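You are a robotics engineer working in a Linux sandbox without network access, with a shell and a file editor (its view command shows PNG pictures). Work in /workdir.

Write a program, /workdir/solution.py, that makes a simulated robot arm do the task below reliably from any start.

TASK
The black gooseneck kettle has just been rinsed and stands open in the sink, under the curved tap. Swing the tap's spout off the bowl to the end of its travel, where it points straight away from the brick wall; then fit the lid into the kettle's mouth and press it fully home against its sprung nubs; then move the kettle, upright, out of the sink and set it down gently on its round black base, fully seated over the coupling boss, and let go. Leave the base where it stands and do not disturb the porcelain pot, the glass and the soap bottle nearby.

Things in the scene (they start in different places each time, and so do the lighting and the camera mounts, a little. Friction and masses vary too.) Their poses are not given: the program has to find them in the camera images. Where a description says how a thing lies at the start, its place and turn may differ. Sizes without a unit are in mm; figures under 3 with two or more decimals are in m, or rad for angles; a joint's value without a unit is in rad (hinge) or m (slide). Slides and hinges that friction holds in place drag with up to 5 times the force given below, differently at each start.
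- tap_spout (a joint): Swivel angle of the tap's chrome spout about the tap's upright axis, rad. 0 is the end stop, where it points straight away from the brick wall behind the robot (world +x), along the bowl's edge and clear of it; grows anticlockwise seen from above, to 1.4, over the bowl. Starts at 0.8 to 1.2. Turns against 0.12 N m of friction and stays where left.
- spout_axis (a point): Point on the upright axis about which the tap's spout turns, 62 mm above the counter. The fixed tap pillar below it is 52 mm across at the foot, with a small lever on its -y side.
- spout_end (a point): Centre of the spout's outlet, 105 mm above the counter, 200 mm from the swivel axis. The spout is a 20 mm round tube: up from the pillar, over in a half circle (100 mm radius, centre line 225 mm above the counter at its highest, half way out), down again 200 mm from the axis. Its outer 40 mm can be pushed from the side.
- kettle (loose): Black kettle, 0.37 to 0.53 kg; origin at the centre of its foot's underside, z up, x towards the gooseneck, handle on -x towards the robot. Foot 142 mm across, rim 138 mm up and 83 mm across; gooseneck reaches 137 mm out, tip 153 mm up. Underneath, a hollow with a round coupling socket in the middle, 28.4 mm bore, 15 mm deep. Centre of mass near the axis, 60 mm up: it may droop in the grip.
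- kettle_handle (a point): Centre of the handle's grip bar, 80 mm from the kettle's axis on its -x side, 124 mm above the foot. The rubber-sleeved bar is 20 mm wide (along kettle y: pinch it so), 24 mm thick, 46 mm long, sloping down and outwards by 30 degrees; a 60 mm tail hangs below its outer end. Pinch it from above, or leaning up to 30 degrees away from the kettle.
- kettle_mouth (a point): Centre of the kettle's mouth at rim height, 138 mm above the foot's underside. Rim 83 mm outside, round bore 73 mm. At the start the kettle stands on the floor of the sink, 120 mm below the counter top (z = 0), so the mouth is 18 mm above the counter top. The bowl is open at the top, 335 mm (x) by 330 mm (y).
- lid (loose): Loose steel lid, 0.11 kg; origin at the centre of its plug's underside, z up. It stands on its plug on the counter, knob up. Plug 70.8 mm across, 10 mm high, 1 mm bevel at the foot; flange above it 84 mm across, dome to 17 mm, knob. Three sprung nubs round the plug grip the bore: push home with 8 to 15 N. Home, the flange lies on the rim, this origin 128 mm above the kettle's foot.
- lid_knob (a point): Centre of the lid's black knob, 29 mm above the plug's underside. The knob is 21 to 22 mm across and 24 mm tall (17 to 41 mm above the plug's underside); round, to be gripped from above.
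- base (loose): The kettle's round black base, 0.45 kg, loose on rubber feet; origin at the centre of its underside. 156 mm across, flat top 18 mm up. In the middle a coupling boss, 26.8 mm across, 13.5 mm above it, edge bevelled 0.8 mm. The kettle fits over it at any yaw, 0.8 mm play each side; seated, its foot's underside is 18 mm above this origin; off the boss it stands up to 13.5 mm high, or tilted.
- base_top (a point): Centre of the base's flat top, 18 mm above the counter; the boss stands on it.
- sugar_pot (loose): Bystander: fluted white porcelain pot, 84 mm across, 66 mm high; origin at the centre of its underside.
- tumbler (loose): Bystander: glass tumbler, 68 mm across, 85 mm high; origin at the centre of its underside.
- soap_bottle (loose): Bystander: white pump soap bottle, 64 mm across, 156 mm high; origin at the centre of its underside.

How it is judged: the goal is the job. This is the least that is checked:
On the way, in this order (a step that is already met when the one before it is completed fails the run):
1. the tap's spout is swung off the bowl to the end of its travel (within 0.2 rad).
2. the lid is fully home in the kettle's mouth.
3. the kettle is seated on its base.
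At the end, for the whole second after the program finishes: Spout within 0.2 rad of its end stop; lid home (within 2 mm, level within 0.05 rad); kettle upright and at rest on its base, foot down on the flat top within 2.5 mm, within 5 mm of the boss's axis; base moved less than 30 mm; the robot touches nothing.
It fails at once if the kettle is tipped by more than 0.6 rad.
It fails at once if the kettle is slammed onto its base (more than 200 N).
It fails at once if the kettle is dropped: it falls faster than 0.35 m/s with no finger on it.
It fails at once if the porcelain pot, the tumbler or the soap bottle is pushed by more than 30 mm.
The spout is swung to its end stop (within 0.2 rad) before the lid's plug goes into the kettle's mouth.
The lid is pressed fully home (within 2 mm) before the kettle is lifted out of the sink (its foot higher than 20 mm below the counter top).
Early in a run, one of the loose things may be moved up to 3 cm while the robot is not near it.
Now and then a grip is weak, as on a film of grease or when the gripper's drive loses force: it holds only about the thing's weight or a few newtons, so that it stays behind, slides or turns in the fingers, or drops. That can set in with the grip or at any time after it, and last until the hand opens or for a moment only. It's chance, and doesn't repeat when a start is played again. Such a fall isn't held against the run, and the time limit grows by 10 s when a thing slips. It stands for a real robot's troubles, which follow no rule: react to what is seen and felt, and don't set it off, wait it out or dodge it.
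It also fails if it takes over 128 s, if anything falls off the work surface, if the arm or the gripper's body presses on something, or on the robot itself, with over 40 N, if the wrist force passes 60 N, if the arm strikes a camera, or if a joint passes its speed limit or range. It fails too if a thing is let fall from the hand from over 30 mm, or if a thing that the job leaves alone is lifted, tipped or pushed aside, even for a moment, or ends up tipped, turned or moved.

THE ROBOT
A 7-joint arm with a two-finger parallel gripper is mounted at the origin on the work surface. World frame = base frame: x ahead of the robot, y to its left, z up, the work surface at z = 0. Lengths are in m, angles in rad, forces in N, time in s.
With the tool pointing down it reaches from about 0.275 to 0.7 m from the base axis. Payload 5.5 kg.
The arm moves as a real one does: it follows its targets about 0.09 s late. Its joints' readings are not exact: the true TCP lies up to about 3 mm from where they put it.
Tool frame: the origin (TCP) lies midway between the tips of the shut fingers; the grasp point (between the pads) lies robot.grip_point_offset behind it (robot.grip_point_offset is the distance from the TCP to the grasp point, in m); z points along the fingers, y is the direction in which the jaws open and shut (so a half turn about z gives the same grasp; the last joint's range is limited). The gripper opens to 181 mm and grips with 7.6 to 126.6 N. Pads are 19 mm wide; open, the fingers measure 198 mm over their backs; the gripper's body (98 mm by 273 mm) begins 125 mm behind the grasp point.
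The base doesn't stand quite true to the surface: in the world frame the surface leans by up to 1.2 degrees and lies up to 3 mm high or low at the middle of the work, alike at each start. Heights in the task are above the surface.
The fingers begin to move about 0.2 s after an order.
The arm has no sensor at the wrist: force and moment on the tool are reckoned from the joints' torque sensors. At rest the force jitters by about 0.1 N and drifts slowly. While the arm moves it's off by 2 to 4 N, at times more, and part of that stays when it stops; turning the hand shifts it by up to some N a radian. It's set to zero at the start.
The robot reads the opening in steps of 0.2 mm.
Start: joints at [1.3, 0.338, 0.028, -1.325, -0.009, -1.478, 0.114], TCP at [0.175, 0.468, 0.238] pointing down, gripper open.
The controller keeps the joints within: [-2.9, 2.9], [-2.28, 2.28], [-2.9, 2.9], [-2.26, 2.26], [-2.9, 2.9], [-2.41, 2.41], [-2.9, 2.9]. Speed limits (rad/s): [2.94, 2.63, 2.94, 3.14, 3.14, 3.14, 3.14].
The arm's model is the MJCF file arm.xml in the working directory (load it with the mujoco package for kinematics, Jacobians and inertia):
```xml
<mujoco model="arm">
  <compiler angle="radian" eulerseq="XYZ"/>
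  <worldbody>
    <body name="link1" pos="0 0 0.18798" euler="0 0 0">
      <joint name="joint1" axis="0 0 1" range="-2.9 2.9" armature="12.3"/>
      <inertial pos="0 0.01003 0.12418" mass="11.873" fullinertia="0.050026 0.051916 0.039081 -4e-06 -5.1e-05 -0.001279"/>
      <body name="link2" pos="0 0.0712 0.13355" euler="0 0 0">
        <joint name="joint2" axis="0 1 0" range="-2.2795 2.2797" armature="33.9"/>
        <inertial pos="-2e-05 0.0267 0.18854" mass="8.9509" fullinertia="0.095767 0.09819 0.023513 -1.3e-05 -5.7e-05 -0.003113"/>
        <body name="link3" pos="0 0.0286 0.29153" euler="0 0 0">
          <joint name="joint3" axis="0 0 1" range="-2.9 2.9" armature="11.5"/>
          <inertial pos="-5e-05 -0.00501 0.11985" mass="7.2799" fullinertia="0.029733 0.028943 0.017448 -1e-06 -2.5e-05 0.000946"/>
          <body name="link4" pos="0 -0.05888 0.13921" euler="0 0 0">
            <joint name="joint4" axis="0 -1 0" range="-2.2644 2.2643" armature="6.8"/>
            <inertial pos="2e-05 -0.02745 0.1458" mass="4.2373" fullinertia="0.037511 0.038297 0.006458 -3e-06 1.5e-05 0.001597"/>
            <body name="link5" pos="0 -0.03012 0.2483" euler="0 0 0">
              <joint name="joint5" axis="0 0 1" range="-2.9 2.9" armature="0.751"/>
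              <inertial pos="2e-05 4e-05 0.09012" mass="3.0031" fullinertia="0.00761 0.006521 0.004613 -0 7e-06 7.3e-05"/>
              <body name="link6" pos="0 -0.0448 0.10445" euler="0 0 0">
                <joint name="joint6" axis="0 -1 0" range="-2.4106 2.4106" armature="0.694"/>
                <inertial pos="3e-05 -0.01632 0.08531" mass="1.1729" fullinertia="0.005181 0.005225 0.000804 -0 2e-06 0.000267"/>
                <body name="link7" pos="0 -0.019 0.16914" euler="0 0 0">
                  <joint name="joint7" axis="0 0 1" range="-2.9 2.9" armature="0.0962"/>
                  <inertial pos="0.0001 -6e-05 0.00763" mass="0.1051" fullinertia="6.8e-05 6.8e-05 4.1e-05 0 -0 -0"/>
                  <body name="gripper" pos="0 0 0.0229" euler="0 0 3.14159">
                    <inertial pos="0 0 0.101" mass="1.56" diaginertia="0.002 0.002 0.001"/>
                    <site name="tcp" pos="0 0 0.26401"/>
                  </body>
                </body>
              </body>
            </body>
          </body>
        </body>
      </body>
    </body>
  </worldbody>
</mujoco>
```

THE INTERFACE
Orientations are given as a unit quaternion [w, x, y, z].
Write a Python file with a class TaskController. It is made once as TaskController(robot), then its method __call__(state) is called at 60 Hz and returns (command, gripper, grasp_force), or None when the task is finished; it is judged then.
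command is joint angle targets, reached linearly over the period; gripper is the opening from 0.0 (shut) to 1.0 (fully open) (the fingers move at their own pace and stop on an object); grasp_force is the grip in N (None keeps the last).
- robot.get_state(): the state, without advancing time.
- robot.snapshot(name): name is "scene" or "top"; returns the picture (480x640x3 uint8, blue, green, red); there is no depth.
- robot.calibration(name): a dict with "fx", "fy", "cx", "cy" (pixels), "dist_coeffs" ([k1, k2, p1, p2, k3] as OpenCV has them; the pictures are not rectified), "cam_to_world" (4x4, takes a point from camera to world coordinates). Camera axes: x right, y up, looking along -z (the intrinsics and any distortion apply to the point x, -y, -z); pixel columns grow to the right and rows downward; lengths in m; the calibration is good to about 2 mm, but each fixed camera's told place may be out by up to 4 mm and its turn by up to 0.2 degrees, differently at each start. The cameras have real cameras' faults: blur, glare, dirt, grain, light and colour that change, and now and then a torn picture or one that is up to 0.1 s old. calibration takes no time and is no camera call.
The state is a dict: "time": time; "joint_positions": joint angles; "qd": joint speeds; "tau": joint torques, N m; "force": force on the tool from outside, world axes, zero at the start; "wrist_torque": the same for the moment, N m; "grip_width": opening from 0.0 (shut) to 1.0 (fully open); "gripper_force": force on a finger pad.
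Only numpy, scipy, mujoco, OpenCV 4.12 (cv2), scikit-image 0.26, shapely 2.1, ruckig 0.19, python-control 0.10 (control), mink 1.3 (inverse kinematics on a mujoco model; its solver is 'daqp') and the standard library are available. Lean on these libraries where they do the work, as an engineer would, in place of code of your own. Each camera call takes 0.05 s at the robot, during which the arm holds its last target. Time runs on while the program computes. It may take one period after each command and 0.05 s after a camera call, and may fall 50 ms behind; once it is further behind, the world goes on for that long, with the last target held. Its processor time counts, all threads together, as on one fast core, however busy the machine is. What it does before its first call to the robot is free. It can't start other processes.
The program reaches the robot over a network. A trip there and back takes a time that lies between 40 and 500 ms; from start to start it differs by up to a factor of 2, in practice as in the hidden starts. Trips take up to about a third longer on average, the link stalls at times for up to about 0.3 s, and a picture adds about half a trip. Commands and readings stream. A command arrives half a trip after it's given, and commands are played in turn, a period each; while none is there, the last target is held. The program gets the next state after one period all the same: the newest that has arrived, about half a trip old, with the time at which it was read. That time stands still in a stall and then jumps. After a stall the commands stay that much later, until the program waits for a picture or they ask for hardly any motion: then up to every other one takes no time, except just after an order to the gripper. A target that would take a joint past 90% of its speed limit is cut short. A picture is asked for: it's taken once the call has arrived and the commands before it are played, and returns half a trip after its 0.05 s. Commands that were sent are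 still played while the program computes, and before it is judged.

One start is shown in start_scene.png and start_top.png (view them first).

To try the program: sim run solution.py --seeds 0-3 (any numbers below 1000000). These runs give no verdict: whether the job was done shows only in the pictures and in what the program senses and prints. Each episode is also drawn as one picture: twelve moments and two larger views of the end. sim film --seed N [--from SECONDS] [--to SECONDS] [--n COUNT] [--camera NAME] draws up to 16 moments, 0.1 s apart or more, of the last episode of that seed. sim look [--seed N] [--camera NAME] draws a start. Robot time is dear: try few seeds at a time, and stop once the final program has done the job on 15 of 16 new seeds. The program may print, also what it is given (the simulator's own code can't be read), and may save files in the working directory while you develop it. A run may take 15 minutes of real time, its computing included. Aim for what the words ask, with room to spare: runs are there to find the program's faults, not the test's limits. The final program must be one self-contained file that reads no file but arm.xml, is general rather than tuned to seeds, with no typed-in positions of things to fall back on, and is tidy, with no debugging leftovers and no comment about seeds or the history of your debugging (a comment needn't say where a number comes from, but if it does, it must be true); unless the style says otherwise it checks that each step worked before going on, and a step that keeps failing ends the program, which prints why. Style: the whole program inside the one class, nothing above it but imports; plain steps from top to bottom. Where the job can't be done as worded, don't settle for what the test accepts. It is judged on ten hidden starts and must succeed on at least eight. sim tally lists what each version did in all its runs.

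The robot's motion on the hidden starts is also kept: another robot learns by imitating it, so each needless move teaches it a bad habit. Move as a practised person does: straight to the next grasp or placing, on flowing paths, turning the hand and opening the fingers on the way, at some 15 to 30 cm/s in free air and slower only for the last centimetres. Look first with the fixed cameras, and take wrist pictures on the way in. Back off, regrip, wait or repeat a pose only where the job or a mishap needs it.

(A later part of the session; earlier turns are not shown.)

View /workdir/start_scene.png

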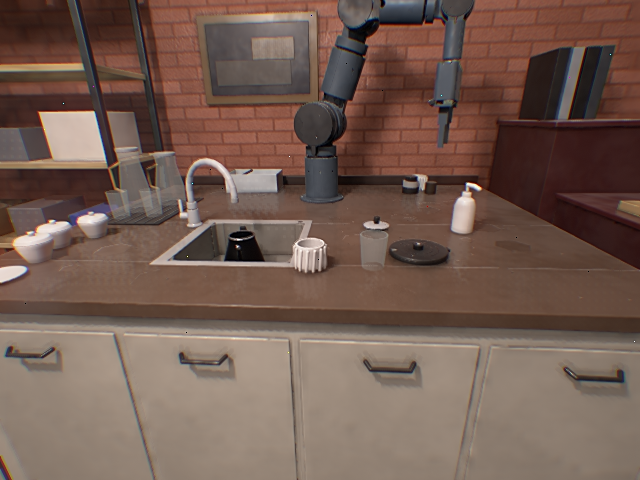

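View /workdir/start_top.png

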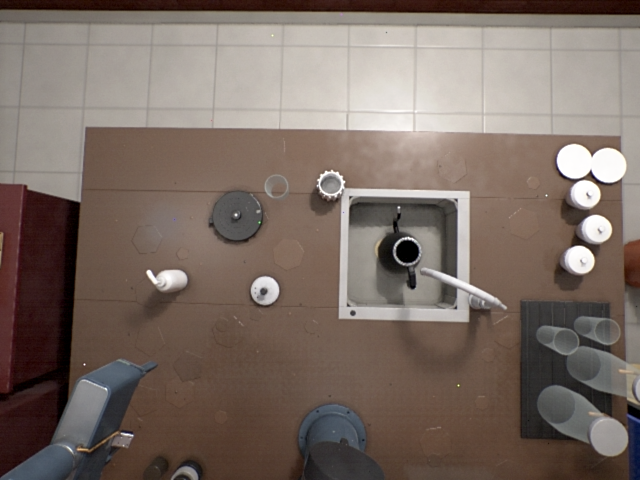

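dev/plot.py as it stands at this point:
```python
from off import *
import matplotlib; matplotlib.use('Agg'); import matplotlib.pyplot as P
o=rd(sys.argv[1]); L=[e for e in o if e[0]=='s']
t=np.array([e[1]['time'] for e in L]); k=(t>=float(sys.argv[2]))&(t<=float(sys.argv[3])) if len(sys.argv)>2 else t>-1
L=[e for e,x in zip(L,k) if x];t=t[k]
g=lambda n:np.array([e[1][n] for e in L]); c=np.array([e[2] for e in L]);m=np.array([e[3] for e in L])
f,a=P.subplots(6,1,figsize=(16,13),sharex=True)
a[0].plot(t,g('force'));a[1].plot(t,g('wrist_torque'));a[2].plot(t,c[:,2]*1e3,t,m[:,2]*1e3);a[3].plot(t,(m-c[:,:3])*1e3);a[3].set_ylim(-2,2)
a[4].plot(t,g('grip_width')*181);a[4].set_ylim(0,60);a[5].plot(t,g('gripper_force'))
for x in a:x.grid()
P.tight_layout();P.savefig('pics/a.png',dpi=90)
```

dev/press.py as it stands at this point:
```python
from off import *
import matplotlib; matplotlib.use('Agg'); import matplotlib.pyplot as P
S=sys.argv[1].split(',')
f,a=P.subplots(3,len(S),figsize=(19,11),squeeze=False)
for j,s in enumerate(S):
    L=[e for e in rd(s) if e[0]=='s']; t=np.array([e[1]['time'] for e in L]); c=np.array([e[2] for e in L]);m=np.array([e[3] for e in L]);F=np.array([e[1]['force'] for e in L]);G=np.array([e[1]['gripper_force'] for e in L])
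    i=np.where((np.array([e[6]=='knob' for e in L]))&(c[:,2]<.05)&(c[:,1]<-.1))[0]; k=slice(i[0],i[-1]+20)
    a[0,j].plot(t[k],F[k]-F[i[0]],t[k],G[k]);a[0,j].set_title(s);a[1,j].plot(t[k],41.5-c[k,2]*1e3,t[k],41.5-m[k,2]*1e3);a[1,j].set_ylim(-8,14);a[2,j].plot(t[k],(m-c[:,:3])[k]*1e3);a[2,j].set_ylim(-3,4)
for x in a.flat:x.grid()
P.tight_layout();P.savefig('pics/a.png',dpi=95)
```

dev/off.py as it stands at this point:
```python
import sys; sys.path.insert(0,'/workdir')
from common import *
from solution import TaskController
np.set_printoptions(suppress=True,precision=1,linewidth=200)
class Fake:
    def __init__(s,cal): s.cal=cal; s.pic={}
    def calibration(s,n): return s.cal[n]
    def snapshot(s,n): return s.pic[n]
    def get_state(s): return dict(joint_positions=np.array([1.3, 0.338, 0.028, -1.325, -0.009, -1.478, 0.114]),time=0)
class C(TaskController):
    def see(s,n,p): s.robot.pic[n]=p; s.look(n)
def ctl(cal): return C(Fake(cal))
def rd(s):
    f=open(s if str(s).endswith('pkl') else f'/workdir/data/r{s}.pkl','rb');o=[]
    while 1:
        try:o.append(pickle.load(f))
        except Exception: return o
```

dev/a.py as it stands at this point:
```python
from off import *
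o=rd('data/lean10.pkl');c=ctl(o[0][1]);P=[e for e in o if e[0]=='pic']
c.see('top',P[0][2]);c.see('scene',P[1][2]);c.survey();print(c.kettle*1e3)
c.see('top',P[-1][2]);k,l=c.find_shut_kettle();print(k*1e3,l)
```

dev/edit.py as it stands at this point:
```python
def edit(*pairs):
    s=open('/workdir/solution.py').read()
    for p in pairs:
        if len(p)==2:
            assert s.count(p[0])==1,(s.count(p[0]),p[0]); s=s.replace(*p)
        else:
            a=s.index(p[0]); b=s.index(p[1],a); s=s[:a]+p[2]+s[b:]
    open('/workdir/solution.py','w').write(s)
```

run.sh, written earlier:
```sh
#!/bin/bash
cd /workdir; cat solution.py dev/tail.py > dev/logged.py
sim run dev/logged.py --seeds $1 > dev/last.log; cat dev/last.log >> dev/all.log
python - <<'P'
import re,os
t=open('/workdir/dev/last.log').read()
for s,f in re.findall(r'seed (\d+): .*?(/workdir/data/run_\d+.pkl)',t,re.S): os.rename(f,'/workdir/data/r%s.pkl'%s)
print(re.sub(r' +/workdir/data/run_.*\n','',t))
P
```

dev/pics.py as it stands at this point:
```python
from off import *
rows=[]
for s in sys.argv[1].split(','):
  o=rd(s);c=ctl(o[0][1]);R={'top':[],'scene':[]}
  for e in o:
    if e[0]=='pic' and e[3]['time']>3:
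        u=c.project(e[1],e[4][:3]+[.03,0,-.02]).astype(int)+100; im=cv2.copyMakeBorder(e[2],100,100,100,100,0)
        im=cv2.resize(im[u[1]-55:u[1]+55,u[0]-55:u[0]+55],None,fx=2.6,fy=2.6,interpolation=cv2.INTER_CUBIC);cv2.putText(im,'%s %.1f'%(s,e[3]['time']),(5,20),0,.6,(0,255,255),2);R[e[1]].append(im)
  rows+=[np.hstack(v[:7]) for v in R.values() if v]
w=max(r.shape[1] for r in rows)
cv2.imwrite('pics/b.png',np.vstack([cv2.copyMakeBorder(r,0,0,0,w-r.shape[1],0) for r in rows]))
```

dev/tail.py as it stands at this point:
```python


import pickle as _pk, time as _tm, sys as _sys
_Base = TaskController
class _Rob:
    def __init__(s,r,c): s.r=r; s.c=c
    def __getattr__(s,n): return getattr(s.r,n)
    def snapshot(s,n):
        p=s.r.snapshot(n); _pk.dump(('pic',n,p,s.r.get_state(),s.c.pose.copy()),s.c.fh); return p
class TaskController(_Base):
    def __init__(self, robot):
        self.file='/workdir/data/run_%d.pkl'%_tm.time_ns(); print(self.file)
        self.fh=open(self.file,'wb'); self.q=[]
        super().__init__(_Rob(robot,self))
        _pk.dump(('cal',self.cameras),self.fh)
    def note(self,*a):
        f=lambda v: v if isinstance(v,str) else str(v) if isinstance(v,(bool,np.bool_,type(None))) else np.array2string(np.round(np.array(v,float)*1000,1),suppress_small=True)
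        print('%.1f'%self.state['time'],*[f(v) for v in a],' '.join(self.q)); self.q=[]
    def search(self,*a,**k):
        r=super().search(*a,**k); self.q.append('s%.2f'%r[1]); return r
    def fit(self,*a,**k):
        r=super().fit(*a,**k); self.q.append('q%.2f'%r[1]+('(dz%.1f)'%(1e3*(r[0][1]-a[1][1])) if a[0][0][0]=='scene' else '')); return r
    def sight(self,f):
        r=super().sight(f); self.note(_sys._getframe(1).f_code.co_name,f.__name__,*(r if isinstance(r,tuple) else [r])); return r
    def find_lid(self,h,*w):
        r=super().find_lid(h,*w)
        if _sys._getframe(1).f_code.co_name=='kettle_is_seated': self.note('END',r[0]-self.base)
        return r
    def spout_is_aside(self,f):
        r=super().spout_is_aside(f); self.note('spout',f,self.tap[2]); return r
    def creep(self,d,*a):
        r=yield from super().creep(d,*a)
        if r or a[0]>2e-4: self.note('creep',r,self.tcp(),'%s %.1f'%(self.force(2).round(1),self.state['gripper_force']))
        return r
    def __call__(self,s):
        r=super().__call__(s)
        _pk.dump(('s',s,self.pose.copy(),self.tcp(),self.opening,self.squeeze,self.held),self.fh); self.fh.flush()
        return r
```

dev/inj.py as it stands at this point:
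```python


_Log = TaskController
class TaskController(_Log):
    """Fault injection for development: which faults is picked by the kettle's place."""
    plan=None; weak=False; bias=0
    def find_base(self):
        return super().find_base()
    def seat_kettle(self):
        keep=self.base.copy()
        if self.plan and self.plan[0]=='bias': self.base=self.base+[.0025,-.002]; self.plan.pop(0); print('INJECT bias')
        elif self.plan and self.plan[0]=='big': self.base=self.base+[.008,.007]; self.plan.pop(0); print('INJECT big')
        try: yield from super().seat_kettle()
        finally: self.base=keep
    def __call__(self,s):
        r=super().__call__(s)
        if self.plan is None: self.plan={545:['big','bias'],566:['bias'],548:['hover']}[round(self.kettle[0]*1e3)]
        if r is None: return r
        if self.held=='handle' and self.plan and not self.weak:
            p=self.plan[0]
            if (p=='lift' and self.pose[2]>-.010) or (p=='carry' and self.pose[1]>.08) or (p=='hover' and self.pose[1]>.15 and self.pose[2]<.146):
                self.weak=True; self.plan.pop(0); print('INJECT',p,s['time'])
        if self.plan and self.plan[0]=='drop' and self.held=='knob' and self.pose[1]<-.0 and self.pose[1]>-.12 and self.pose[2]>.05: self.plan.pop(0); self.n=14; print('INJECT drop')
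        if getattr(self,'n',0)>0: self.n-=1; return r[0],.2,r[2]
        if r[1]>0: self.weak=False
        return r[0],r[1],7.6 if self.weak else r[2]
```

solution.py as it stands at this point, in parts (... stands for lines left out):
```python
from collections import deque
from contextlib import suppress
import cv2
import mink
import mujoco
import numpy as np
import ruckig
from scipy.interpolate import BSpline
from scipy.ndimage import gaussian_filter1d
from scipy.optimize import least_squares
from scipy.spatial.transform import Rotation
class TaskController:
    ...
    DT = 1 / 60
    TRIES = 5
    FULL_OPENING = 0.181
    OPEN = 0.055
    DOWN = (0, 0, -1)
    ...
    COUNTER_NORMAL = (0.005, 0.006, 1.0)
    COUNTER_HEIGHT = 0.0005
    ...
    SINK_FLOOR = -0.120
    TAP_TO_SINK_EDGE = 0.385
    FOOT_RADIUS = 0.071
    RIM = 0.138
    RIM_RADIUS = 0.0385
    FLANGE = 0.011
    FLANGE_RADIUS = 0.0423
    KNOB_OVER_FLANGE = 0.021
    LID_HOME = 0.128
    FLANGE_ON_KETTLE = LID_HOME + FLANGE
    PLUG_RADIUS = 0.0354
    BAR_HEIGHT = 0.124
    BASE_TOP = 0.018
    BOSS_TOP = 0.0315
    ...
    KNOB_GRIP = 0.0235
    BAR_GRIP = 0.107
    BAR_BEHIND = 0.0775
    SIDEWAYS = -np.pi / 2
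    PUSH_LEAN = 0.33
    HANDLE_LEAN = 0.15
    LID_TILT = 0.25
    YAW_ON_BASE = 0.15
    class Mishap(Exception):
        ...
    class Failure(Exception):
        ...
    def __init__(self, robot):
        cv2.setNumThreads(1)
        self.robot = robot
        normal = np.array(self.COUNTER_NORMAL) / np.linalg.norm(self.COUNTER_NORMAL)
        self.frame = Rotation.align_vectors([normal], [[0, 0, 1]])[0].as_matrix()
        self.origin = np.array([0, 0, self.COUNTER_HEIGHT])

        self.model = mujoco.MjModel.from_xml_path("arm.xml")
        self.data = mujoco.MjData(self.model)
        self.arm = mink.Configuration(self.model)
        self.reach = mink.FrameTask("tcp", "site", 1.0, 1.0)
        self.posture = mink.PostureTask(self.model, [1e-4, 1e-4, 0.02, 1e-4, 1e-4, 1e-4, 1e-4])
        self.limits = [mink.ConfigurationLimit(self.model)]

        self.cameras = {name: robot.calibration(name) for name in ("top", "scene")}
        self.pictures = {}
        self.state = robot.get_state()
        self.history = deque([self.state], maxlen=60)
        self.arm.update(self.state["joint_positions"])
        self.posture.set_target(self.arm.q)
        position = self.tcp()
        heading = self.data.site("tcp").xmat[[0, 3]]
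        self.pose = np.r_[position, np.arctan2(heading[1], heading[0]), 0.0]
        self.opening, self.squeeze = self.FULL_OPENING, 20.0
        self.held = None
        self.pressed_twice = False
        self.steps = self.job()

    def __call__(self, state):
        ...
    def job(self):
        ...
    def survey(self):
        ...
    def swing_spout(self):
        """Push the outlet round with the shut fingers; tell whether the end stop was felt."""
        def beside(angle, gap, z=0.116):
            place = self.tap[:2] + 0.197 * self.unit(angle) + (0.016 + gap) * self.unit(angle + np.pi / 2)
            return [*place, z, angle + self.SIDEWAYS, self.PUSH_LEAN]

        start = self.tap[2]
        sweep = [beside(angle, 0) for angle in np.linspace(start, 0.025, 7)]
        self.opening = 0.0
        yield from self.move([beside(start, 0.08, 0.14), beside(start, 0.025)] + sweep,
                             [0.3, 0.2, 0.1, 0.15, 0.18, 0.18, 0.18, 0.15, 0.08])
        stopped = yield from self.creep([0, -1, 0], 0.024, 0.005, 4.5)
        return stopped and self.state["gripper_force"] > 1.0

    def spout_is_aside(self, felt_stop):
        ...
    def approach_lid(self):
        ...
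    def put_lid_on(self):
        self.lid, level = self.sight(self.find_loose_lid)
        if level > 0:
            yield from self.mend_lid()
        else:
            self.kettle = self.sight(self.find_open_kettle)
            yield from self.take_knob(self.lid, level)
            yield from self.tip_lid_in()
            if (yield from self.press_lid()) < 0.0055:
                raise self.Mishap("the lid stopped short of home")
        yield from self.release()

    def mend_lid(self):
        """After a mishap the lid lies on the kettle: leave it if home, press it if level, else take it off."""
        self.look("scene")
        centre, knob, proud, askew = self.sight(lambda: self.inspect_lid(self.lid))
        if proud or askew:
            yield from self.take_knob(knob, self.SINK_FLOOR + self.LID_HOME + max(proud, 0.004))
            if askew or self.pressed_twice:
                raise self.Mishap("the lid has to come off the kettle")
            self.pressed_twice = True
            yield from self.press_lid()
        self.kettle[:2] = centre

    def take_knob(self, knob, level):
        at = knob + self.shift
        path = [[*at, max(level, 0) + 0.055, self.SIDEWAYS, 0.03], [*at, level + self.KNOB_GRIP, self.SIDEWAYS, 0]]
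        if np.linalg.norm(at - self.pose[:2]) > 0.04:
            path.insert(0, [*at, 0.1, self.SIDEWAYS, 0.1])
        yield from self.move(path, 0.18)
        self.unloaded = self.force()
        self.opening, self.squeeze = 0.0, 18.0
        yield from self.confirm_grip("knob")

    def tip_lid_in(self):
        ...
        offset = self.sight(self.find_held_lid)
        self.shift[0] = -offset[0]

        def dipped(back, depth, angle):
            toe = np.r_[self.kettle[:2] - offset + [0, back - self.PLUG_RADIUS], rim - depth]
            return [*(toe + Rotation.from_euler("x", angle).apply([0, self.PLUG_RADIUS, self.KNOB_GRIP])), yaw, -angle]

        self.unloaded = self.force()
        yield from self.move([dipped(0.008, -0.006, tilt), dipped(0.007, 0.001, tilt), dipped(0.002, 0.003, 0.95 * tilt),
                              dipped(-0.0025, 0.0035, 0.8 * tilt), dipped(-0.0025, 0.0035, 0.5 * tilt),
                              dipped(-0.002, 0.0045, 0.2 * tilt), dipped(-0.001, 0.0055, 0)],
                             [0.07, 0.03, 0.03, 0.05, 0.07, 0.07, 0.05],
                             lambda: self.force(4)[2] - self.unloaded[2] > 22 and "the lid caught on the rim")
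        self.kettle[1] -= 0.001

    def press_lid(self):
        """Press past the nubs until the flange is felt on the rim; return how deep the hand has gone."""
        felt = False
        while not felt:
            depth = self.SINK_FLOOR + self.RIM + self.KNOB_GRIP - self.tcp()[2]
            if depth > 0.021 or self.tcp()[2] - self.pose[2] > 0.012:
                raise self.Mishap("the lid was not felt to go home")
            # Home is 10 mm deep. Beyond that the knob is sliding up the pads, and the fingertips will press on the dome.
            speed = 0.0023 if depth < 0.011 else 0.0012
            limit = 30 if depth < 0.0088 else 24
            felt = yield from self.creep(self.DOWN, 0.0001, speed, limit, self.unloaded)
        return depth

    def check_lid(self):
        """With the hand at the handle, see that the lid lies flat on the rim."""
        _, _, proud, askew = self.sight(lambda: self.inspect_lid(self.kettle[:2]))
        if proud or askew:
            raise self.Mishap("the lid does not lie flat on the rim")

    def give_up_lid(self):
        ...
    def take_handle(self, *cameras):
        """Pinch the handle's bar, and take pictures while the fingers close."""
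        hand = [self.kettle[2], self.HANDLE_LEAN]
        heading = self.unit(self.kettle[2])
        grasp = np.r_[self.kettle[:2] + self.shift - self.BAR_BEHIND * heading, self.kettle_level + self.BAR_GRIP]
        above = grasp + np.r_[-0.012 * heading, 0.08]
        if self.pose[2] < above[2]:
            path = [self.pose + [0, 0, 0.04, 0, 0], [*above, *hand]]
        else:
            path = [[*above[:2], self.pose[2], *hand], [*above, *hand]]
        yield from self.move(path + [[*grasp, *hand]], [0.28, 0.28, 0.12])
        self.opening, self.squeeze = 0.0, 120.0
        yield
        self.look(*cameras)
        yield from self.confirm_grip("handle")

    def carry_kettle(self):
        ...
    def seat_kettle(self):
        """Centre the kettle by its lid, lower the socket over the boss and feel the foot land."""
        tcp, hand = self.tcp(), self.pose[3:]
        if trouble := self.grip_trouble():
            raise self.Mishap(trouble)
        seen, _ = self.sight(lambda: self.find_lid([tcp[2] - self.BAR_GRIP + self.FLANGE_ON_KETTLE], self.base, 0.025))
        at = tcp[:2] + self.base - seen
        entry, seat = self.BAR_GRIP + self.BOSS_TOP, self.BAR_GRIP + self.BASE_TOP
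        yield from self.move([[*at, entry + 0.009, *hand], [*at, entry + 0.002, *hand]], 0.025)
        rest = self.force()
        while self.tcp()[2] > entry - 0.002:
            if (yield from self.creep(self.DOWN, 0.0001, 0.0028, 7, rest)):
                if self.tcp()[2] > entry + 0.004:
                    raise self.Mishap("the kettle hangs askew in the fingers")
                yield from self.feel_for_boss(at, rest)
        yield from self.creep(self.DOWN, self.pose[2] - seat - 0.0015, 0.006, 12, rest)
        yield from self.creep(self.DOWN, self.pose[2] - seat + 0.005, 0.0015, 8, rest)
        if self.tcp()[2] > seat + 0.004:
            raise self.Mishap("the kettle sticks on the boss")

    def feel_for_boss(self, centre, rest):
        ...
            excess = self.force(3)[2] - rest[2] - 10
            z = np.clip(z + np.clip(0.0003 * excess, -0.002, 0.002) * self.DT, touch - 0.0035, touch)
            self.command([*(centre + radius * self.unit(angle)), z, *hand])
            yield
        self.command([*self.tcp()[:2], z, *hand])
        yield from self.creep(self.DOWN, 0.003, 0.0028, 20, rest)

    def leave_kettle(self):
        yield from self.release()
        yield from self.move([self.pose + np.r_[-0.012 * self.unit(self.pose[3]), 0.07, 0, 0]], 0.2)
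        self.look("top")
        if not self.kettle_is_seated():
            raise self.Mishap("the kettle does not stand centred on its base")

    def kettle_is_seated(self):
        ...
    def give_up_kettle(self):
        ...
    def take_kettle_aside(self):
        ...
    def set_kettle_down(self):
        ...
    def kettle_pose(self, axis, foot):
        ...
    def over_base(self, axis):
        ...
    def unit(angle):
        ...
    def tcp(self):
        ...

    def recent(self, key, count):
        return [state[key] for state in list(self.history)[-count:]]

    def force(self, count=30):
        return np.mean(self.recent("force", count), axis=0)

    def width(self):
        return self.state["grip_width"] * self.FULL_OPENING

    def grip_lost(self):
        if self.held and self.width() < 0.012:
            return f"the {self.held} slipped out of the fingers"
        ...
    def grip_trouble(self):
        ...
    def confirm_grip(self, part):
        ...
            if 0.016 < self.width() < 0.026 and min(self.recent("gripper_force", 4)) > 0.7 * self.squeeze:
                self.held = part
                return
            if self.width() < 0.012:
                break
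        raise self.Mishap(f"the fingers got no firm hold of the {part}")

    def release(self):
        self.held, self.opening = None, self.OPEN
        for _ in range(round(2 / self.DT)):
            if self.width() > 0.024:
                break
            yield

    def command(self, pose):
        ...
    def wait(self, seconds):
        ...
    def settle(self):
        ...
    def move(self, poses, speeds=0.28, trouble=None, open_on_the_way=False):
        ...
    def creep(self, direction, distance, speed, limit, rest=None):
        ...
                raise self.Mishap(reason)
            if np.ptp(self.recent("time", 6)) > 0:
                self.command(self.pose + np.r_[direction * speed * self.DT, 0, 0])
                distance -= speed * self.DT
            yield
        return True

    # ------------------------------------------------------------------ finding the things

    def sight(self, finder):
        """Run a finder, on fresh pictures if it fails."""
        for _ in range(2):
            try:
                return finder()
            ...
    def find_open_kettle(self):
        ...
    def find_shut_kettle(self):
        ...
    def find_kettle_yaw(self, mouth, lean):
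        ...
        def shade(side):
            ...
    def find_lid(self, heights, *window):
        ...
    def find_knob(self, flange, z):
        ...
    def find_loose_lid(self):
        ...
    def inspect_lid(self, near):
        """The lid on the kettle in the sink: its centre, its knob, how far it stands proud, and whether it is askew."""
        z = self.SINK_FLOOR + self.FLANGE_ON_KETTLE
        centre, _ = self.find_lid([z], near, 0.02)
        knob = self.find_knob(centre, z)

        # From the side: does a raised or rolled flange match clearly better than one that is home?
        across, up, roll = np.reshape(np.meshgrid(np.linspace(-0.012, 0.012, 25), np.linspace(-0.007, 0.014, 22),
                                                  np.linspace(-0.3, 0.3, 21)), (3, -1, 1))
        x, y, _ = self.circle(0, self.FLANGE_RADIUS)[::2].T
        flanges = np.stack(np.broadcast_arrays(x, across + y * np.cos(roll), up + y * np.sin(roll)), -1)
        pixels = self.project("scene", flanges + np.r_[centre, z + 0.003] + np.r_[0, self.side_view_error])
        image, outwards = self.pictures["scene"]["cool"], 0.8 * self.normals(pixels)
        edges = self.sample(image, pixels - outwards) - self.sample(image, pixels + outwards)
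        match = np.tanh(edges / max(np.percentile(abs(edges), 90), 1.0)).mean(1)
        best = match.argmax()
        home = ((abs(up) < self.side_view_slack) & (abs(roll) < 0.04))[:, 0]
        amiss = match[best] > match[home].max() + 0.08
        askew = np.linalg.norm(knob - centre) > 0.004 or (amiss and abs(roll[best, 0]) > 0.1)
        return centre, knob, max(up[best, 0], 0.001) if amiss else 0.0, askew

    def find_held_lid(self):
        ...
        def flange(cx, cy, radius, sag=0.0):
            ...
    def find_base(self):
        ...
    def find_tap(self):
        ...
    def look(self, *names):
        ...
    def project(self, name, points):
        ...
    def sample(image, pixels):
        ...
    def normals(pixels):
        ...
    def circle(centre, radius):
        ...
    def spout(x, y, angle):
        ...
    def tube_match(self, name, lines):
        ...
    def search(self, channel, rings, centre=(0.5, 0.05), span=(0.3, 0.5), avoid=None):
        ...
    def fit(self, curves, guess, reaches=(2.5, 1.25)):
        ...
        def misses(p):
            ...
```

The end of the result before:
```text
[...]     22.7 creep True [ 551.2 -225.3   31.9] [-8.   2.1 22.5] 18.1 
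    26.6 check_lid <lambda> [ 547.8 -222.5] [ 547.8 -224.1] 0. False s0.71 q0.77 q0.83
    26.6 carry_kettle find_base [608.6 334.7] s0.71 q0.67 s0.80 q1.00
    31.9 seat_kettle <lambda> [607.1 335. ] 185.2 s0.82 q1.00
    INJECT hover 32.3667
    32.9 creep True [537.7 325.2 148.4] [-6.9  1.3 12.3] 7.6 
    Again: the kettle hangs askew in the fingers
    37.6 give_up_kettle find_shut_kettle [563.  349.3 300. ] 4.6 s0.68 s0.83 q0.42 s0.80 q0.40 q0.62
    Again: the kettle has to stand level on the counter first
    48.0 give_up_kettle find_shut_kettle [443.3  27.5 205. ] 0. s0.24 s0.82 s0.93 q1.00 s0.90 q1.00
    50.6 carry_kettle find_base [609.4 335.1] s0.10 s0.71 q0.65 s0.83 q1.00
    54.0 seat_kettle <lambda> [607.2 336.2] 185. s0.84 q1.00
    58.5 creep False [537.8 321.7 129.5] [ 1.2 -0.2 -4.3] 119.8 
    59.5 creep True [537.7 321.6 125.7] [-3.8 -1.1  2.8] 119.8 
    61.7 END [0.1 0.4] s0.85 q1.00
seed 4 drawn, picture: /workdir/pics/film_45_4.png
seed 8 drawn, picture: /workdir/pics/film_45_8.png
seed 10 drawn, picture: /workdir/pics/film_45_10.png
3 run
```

```bash
cd /workdir; python dev/plot.py 4 38 50; cp pics/a.png pics/c.png; python dev/press.py 8,10,4,data/keep/c8.pkl
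```

View /workdir/pics/c.png

View /workdir/pics/a.png

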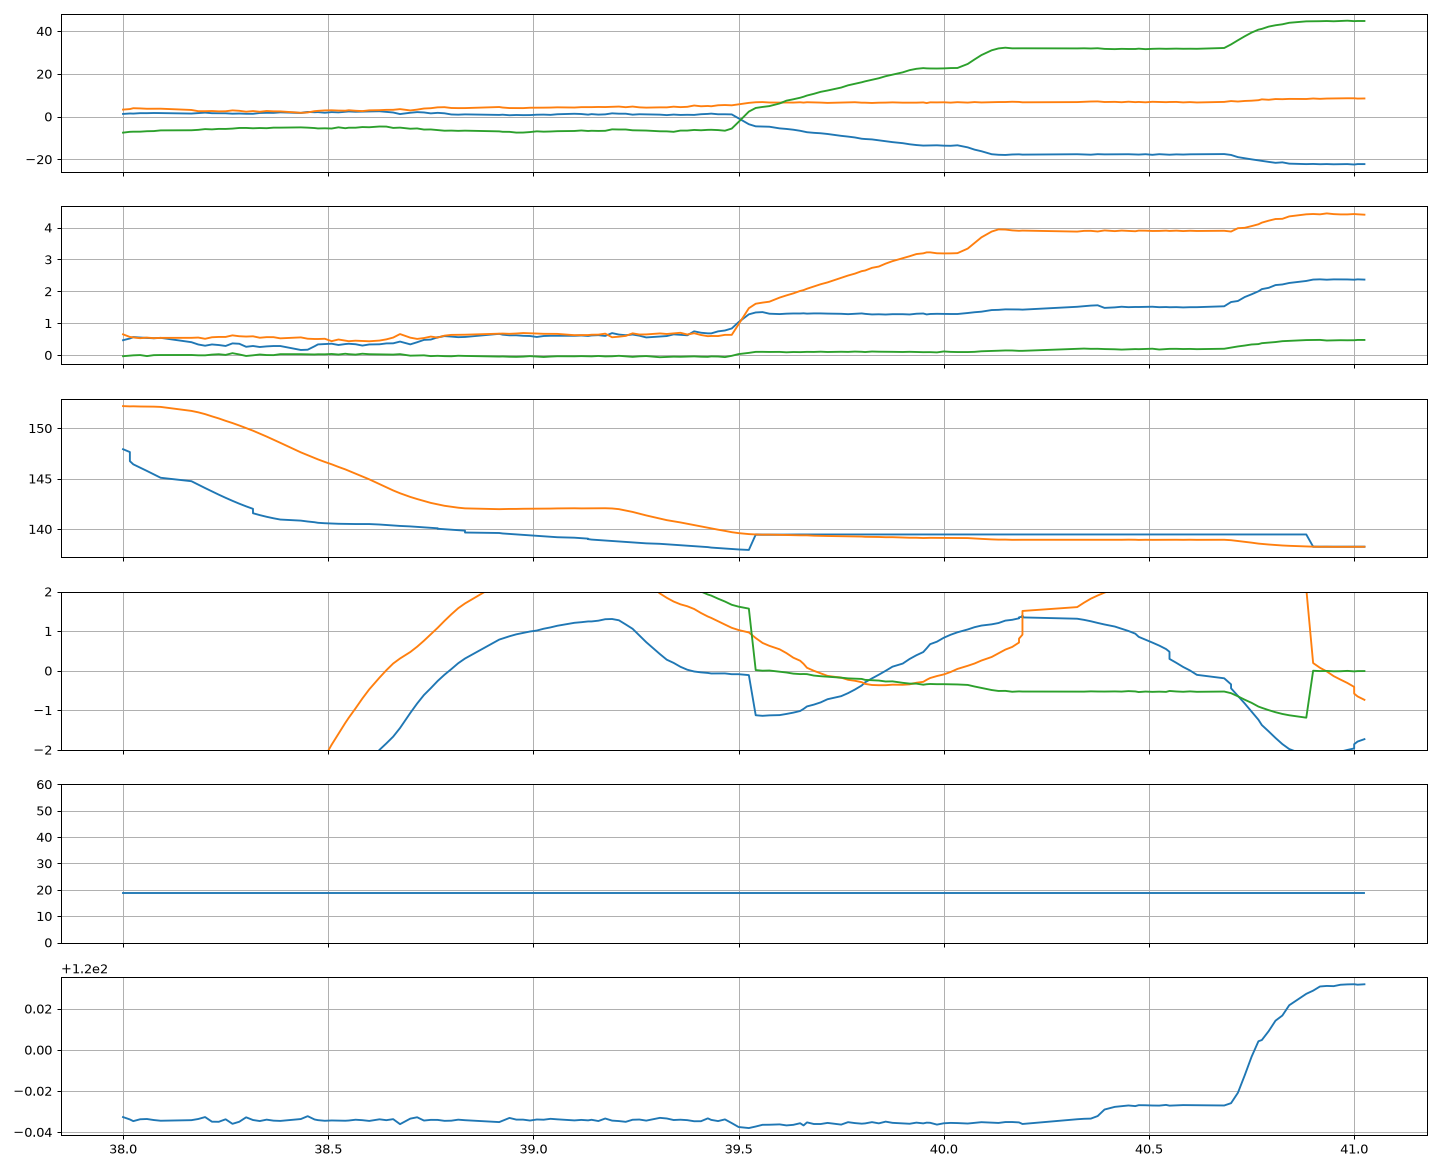

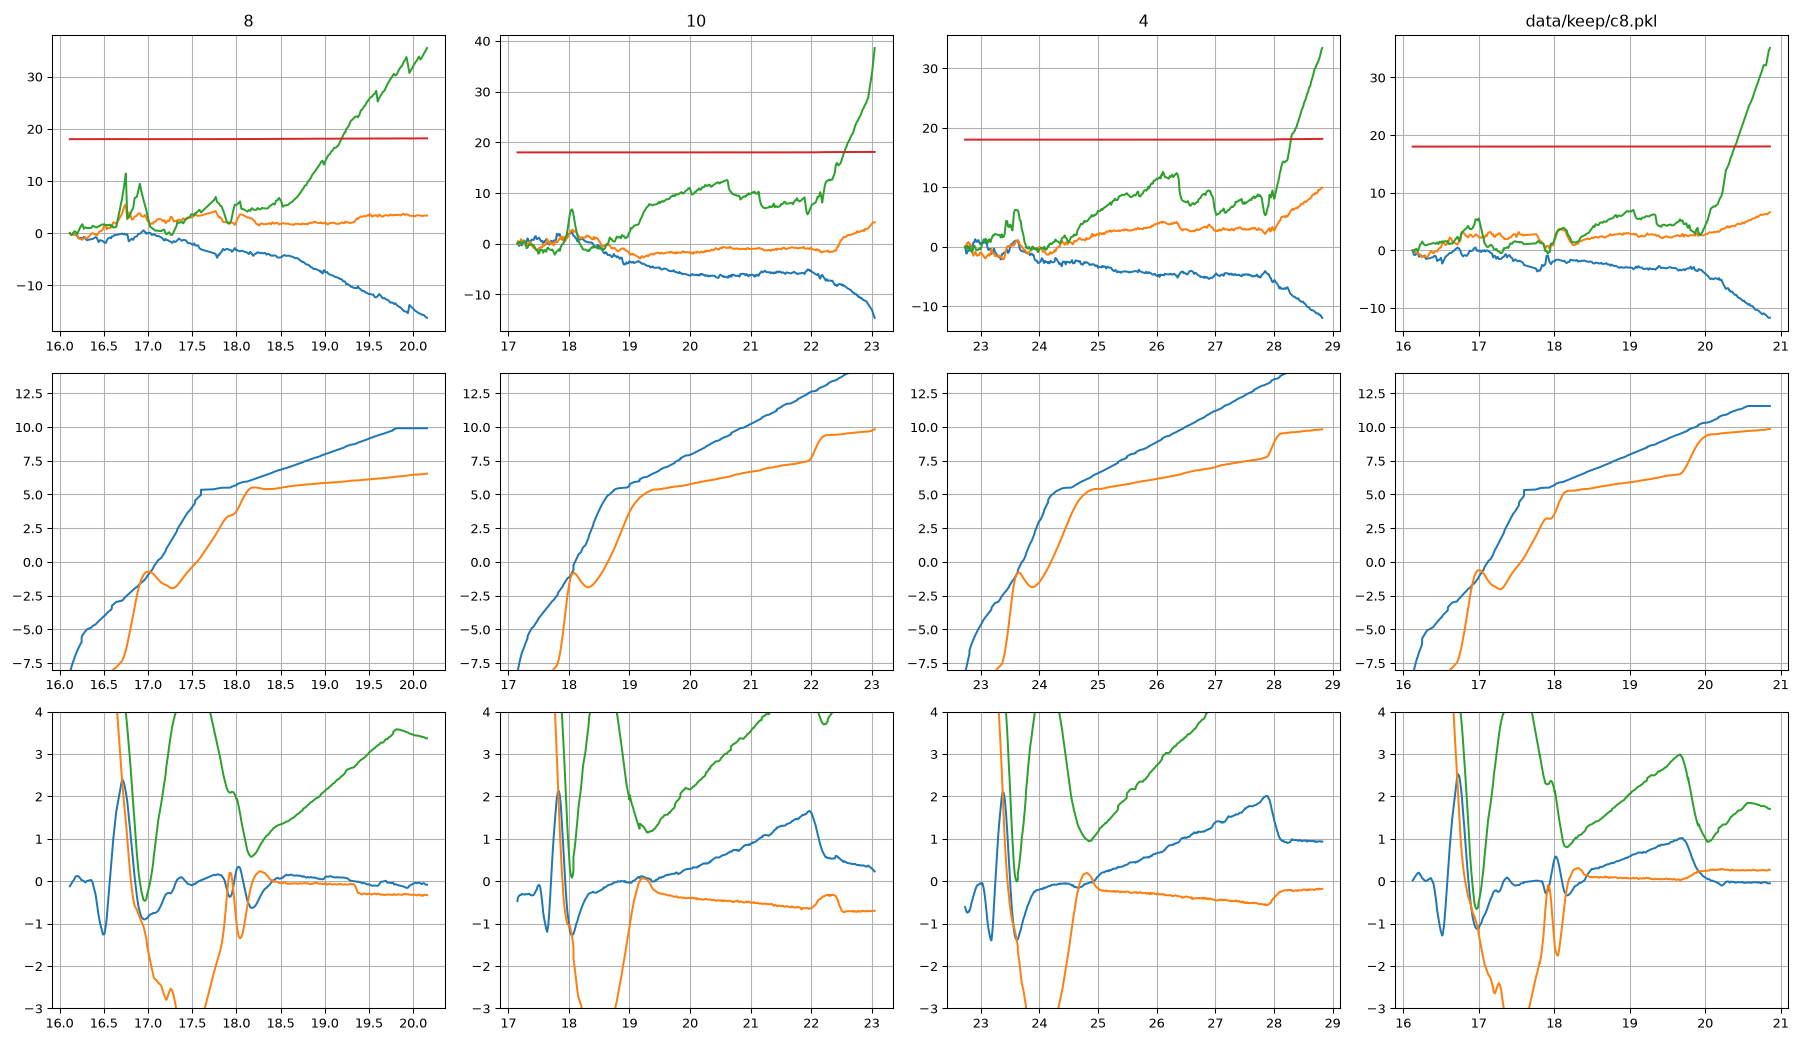

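```bash
cd /workdir; for s in 4 8 10; do cp data/r$s.pkl data/keep/d$s.pkl; done; cat > dev/a.py <<'E'
from off import *
import glob
ims=[]
for f in sorted(glob.glob('data/keep/*.pkl')):
    o=rd(f);c=ctl(o[0][1]);P=[e for e in o if e[0]=='pic']
    c.see('top',P[0][2]);c.see('scene',P[1][2]);c.survey()
    for i,e in enumerate(P):
      if e[1]=='scene' and e[4][2]<0:
        c.see('scene',e[2]);c.see('top',P[i+1][2] if f[-5]!='7' else P[i-1][2]); ce,kn,pr,ask=c.inspect_lid(c.kettle[:2]); y,z=c.side_view_error+[ce[1],.022]
        p,q=c.fit([("scene","cool","bright",lambda p:c.circle([ce[0],p[0],p[1]],.0425))],[y,z],(3,2,1.25))
        print(f[-7:],pr,ask,'dz %.1f q %.2f'%((p[1]-z)*1e3,q))
        u=c.project('scene',[ce[0],y,z]).astype(int);im=cv2.resize(e[2][u[1]-16:u[1]+16,u[0]-22:u[0]+22],None,fx=7,fy=7,interpolation=cv2.INTER_CUBIC);cv2.putText(im,f[10:-4],(5,20),0,.7,(0,255,255),2);ims.append(im);break
ims+=[ims[0]*0]*(-len(ims)%5)
cv2.imwrite('pics/b.png',np.vstack([np.hstack(ims[i:i+5]) for i in range(0,len(ims),5)]))
E
python dev/a.py
```

View /workdir/pics/b.png

```text
/a0.pkl 0.0 False dz -1.2 q 0.62
/a1.pkl 0.0 False dz -1.0 q 0.67
/a2.pkl 0.007 True dz 6.6 q 0.22
/a3.pkl 0.0 False dz -0.6 q 0.63
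/a7.pkl 0.0 False dz -1.3 q 0.65
b11.pkl 0.0 False dz -0.5 q 0.62
b13.pkl 0.0 False dz -0.4 q 0.52
/b5.pkl 0.0 False dz 0.5 q 0.58
/b6.pkl 0.0 False dz 2.6 q 0.60
c10.pkl 0.0 False dz -1.4 q 0.60
/c4.pkl 0.0 False dz -1.4 q 0.72
/c8.pkl 0.0 False dz -0.2 q 0.53
d10.pkl 0.0 False dz -1.4 q 0.70
/d4.pkl 0.0 False dz -1.0 q 0.72
/d8.pkl 0.0 False dz 0.3 q 0.48
```

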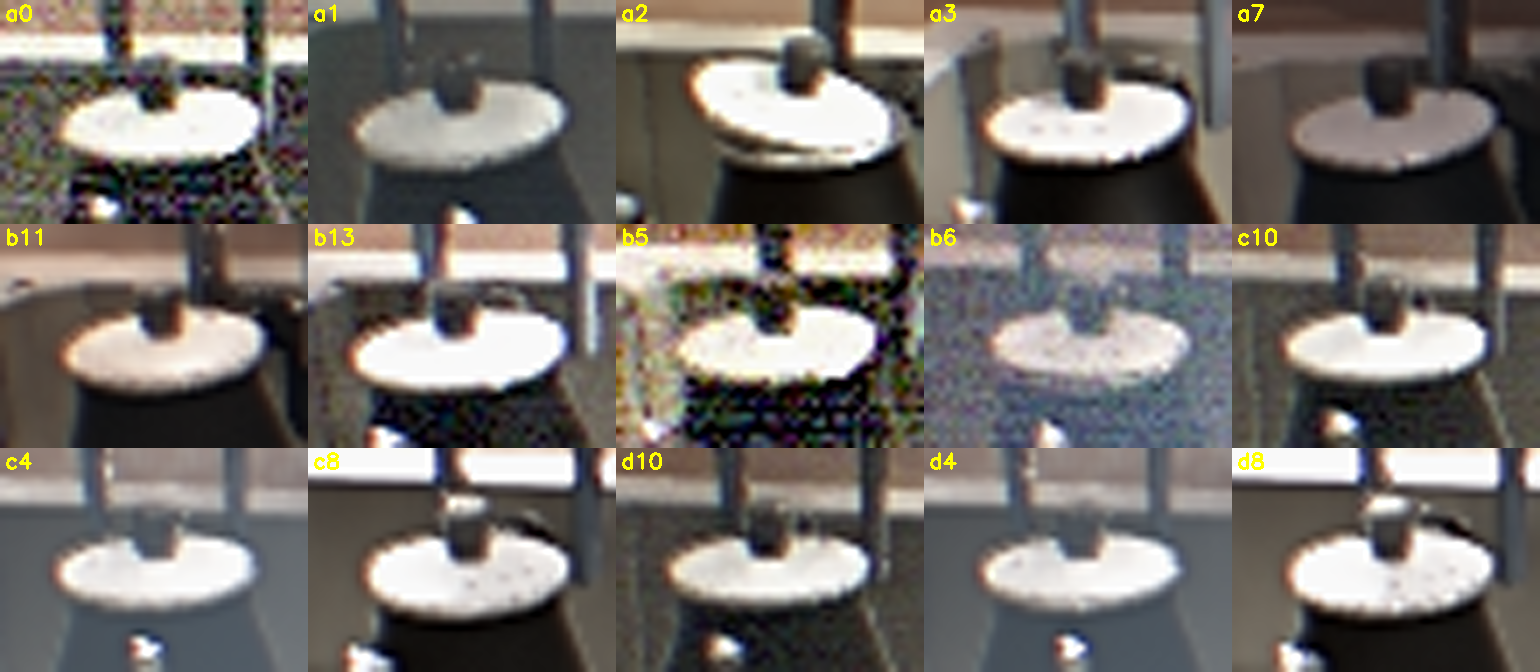

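```bash
cd /workdir/dev; python - <<'E'
from edit import edit
edit(
("        stopped = yield from self.creep([0, -1, 0]","    def spout_is_aside",'''        self.unloaded, push = self.force(), (0, -1, 0)
        while self.load(push) < 4.5:
            if self.pose[1] < self.tap[1] - 0.003:
                return False
            yield from self.creep(push, 0.005)
        return self.state["gripper_force"] > 1.0

'''),
("            if (yield from self.press_lid()) < 0.0055:\n                raise self.Mishap(\"the lid stopped short of home\")\n",
 "            yield from self.press_lid()\n            if self.lid_depth() < 0.002:\n                raise self.Mishap(\"the lid stands on the rim\")\n"),
("        self.unloaded = self.force()\n        yield from self.move([dipped","        self.unloaded = self.force()\n        yield from self.move([dipped"),
('lambda: self.force(4)[2] - self.unloaded[2] > 22 and "the lid caught on the rim")','lambda: "the lid caught on the rim" if self.load() > 22 else None)'),
("    def press_lid(","    def check_lid",'''    def press_lid(self):
        """Press past the nubs, which may resist hard, until the flange is felt on the rim, 10 mm deep."""
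        while self.load() < (30 if self.lid_depth() < 0.0088 else 24):
            if self.lid_depth() > 0.021 or self.tcp()[2] - self.pose[2] > 0.012:
                raise self.Mishap("the lid was not felt to go home")
            # Any deeper, the knob is sliding up the pads and the fingertips will come to press on the dome.
            yield from self.creep(self.DOWN, 0.0023 if self.lid_depth() < 0.011 else 0.0012)

    def lid_depth(self):
        return self.SINK_FLOOR + self.RIM + self.KNOB_GRIP - self.tcp()[2]

'''),
("        hand = [self.kettle[2], self.HANDLE_LEAN]\n        heading = self.unit(self.kettle[2])\n",
'''        yaw = self.kettle[2]
        while yaw > 0 and self.kettle[1] - 0.150 * np.sin(yaw) - 0.137 * np.cos(yaw) < self.tap[1] + 0.02:
            # The gripper's body would brush the spout: come in straighter and let the fingers turn the kettle.
            yaw -= 0.01
        self.opening += 0.2 * (self.kettle[2] - yaw)
        hand, heading = [yaw, self.HANDLE_LEAN], self.unit(yaw)
'''),
("        at = tcp[:2] + self.base - seen\n","    def leave_kettle",'''        aim = tcp[:2] + self.base - seen
        entry, seat = self.BAR_GRIP + self.BOSS_TOP, self.BAR_GRIP + self.BASE_TOP
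        self.unloaded = self.force(1)

        # If the socket lands on the boss, lift it and try a little to each side in turn.
        for at in [aim] + [aim + 0.0035 * self.unit(angle) for angle in np.radians([0, 180, 60, 240, 120, 300])]:
            lift = [[*self.pose[:2], entry + 0.009, *hand]] if self.pose[2] < entry + 0.009 else []
            yield from self.move(lift + [[*at, entry + 0.009, *hand], [*at, entry + 0.002, *hand]], 0.025)
            while self.load() < 8 and self.tcp()[2] > entry - 0.002:
                yield from self.creep(self.DOWN, 0.0028)
            if self.tcp()[2] <= entry - 0.002:
                break
            if self.tcp()[2] > entry + 0.004:
                raise self.Mishap("the kettle hangs askew in the fingers")
        else:
            raise self.Mishap("the kettle's socket does not find the boss")

        while self.load() < (8 if self.tcp()[2] < seat + 0.003 else 18) and self.pose[2] > seat - 0.008:
            running_free = self.pose[2] > seat + 0.0015 and self.load() < 6
            yield from self.creep(self.DOWN, 0.006 if running_free else 0.0015)
        if self.tcp()[2] > seat + 0.004:
            raise self.Mishap("the kettle sticks on the boss")

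'''),
("    def creep(","    # ------------------------------------------------------------------ finding",'''    def creep(self, direction, speed):
        """One period of slow advance towards a contact.

        The arm is stiff and its readings are late, so the speed sets the peak force.
        The hand waits while the link stalls.
        """
        if reason := self.grip_lost():
            raise self.Mishap(reason)
        if np.ptp(self.recent("time", 6)) > 0:
            self.command(self.pose + np.r_[direction, 0, 0] * speed * self.DT)
        yield

'''),
("    def width(self)",'''    def load(self, direction=DOWN):
        """The force that opposes a push, over the reading kept in `unloaded`."""
        return (self.unloaded - self.force(2)) @ direction

    def width(self)'''),
("        pixels = self.project(\"scene\", flanges + np.r_[centre, z + 0.003] + np.r_[0, self.side_view_error])\n",
 "        expected = np.r_[centre, z + 0.002] + np.r_[0, self.side_view_error]\n        pixels = self.project(\"scene\", flanges + expected)\n"),
("        return centre, knob, max(up[best, 0], 0.001) if amiss else 0.0, askew\n",'''        proud = max(up[best, 0], 0.001) if amiss else 0.0

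        # A lid that merely rests on its nubs takes a finer measurement.
        side, quality = self.fit([("scene", "cool", "bright", lambda p: self.circle([centre[0], *p], self.FLANGE_RADIUS))],
                                 expected[1:], (3, 2, 1.25))
        if quality > 0.45 and side[1] - expected[2] > self.side_view_slack and not self.pressed_twice:
            proud = side[1] - expected[2]
        return centre, knob, proud, askew
'''),
("        self.held = None\n        self.pressed_twice","        self.held = None\n        self.unloaded = np.zeros(3)\n        self.pressed_twice"),
)
s=open('tail.py').read()
a=s.index("    def creep");b=s.index("    def __call__")
s=s[:a]+'''    def release(self):
        self.note('release',self.tcp(),'load %.1f'%self.load()); yield from super().release()
'''+s[b:]
open('tail.py','w').write(s)
E
cd ..; python dev/a.py | awk '{printf "%s %s %s; ",$1,$2,$3}'; echo
cat > dev/inj.py <<'E'


_Log = TaskController
class TaskController(_Log):
    once=True
    def seat_kettle(self):
        keep=self.base.copy()
        if self.once: self.base=self.base+[.001,.0048]; self.once=False
        try: yield from super().seat_kettle()
        finally: self.base=keep
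    def take_handle(self,*a):
        self.tap[1]+=.022
        try: yield from super().take_handle(*a)
        finally: self.tap[1]-=.022
        self.note('hand',self.pose)
E
dev/run.sh 1 dev/inj.py | grep -v -e survey; python dev/plot.py 1 20 100
```

View /workdir/pics/a.png

```text
/a0.pkl 0.0 False; /a1.pkl 0.0 False; /a2.pkl 0.008 True; /a3.pkl 0.0 False; /a7.pkl 0.0 False; b11.pkl 0.0 False; b13.pkl 0.0 False; /b5.pkl 0.0 False; /b6.pkl 0.0035328097518071283 False; c10.pkl 0.0 False; /c4.pkl 0.0 False; /c8.pkl 0.0 False; d10.pkl 0.0 False; /d4.pkl 0.0 False; /d8.pkl 0.0 False; 
seed 1: ran (66.08 s, 0.53 s of it while the program computed)
  peaks (forces smoothed over 0.04 s; joint_speed as a share of its limit): {'wrist_N': 36.88, 'joint_speed': 0.63}
  printed:
    10.4 spout True -0. q0.52(dz-6.0)
    10.4 put_lid_on find_loose_lid [581.7 135.9] 0. s0.89 s0.83 q0.87 s0.87 q0.88
    10.4 put_lid_on find_open_kettle [ 580.5 -195.2  265. ] s0.61 q1.00
    15.0 tip_lid_in find_held_lid [-1.7  3.3] s0.65 q0.83 q0.80
    20.4 release [ 581.6 -200.2   31.8] load 24.9 
    23.8 hand [ 505.4 -209.1  -13.   125.   150. ] 
    23.8 check_lid <lambda> [ 578.6 -193.7] [ 579.1 -194.8] 0. False s0.67 q0.77 q0.92 q0.62(dz0.2)
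    23.8 carry_kettle find_base [420.9 300.4] s0.69 q0.65 s0.83 q1.00
    28.7 seat_kettle <lambda> [416.9 303.1] 184.9 s0.85 q0.98
    Again: the kettle's socket does not find the boss
    48.7 release [486.   50.4 110.3] load 7.9 
    51.2 give_up_kettle find_shut_kettle [552.2  63.8 125. ] 0. s0.84 s0.93 q1.00 s0.89 q1.00
    54.0 hand [477.   50.9 107.  125.  150. ] s0.09
    54.0 carry_kettle find_base [420.3 300.1] s0.55 q0.52 s0.82 q1.00
    56.9 seat_kettle <lambda> [420.1 300.1] 184.8 s0.87 q1.00
    62.7 release [345.7 284.8 124.8] load 8.1 
    64.6 END [-0.7  0.4] s0.84 q1.00
    Done: spout at its stop, lid home, kettle seated
seed 1 drawn, picture: /workdir/pics/film_46_1.png
1 run
```

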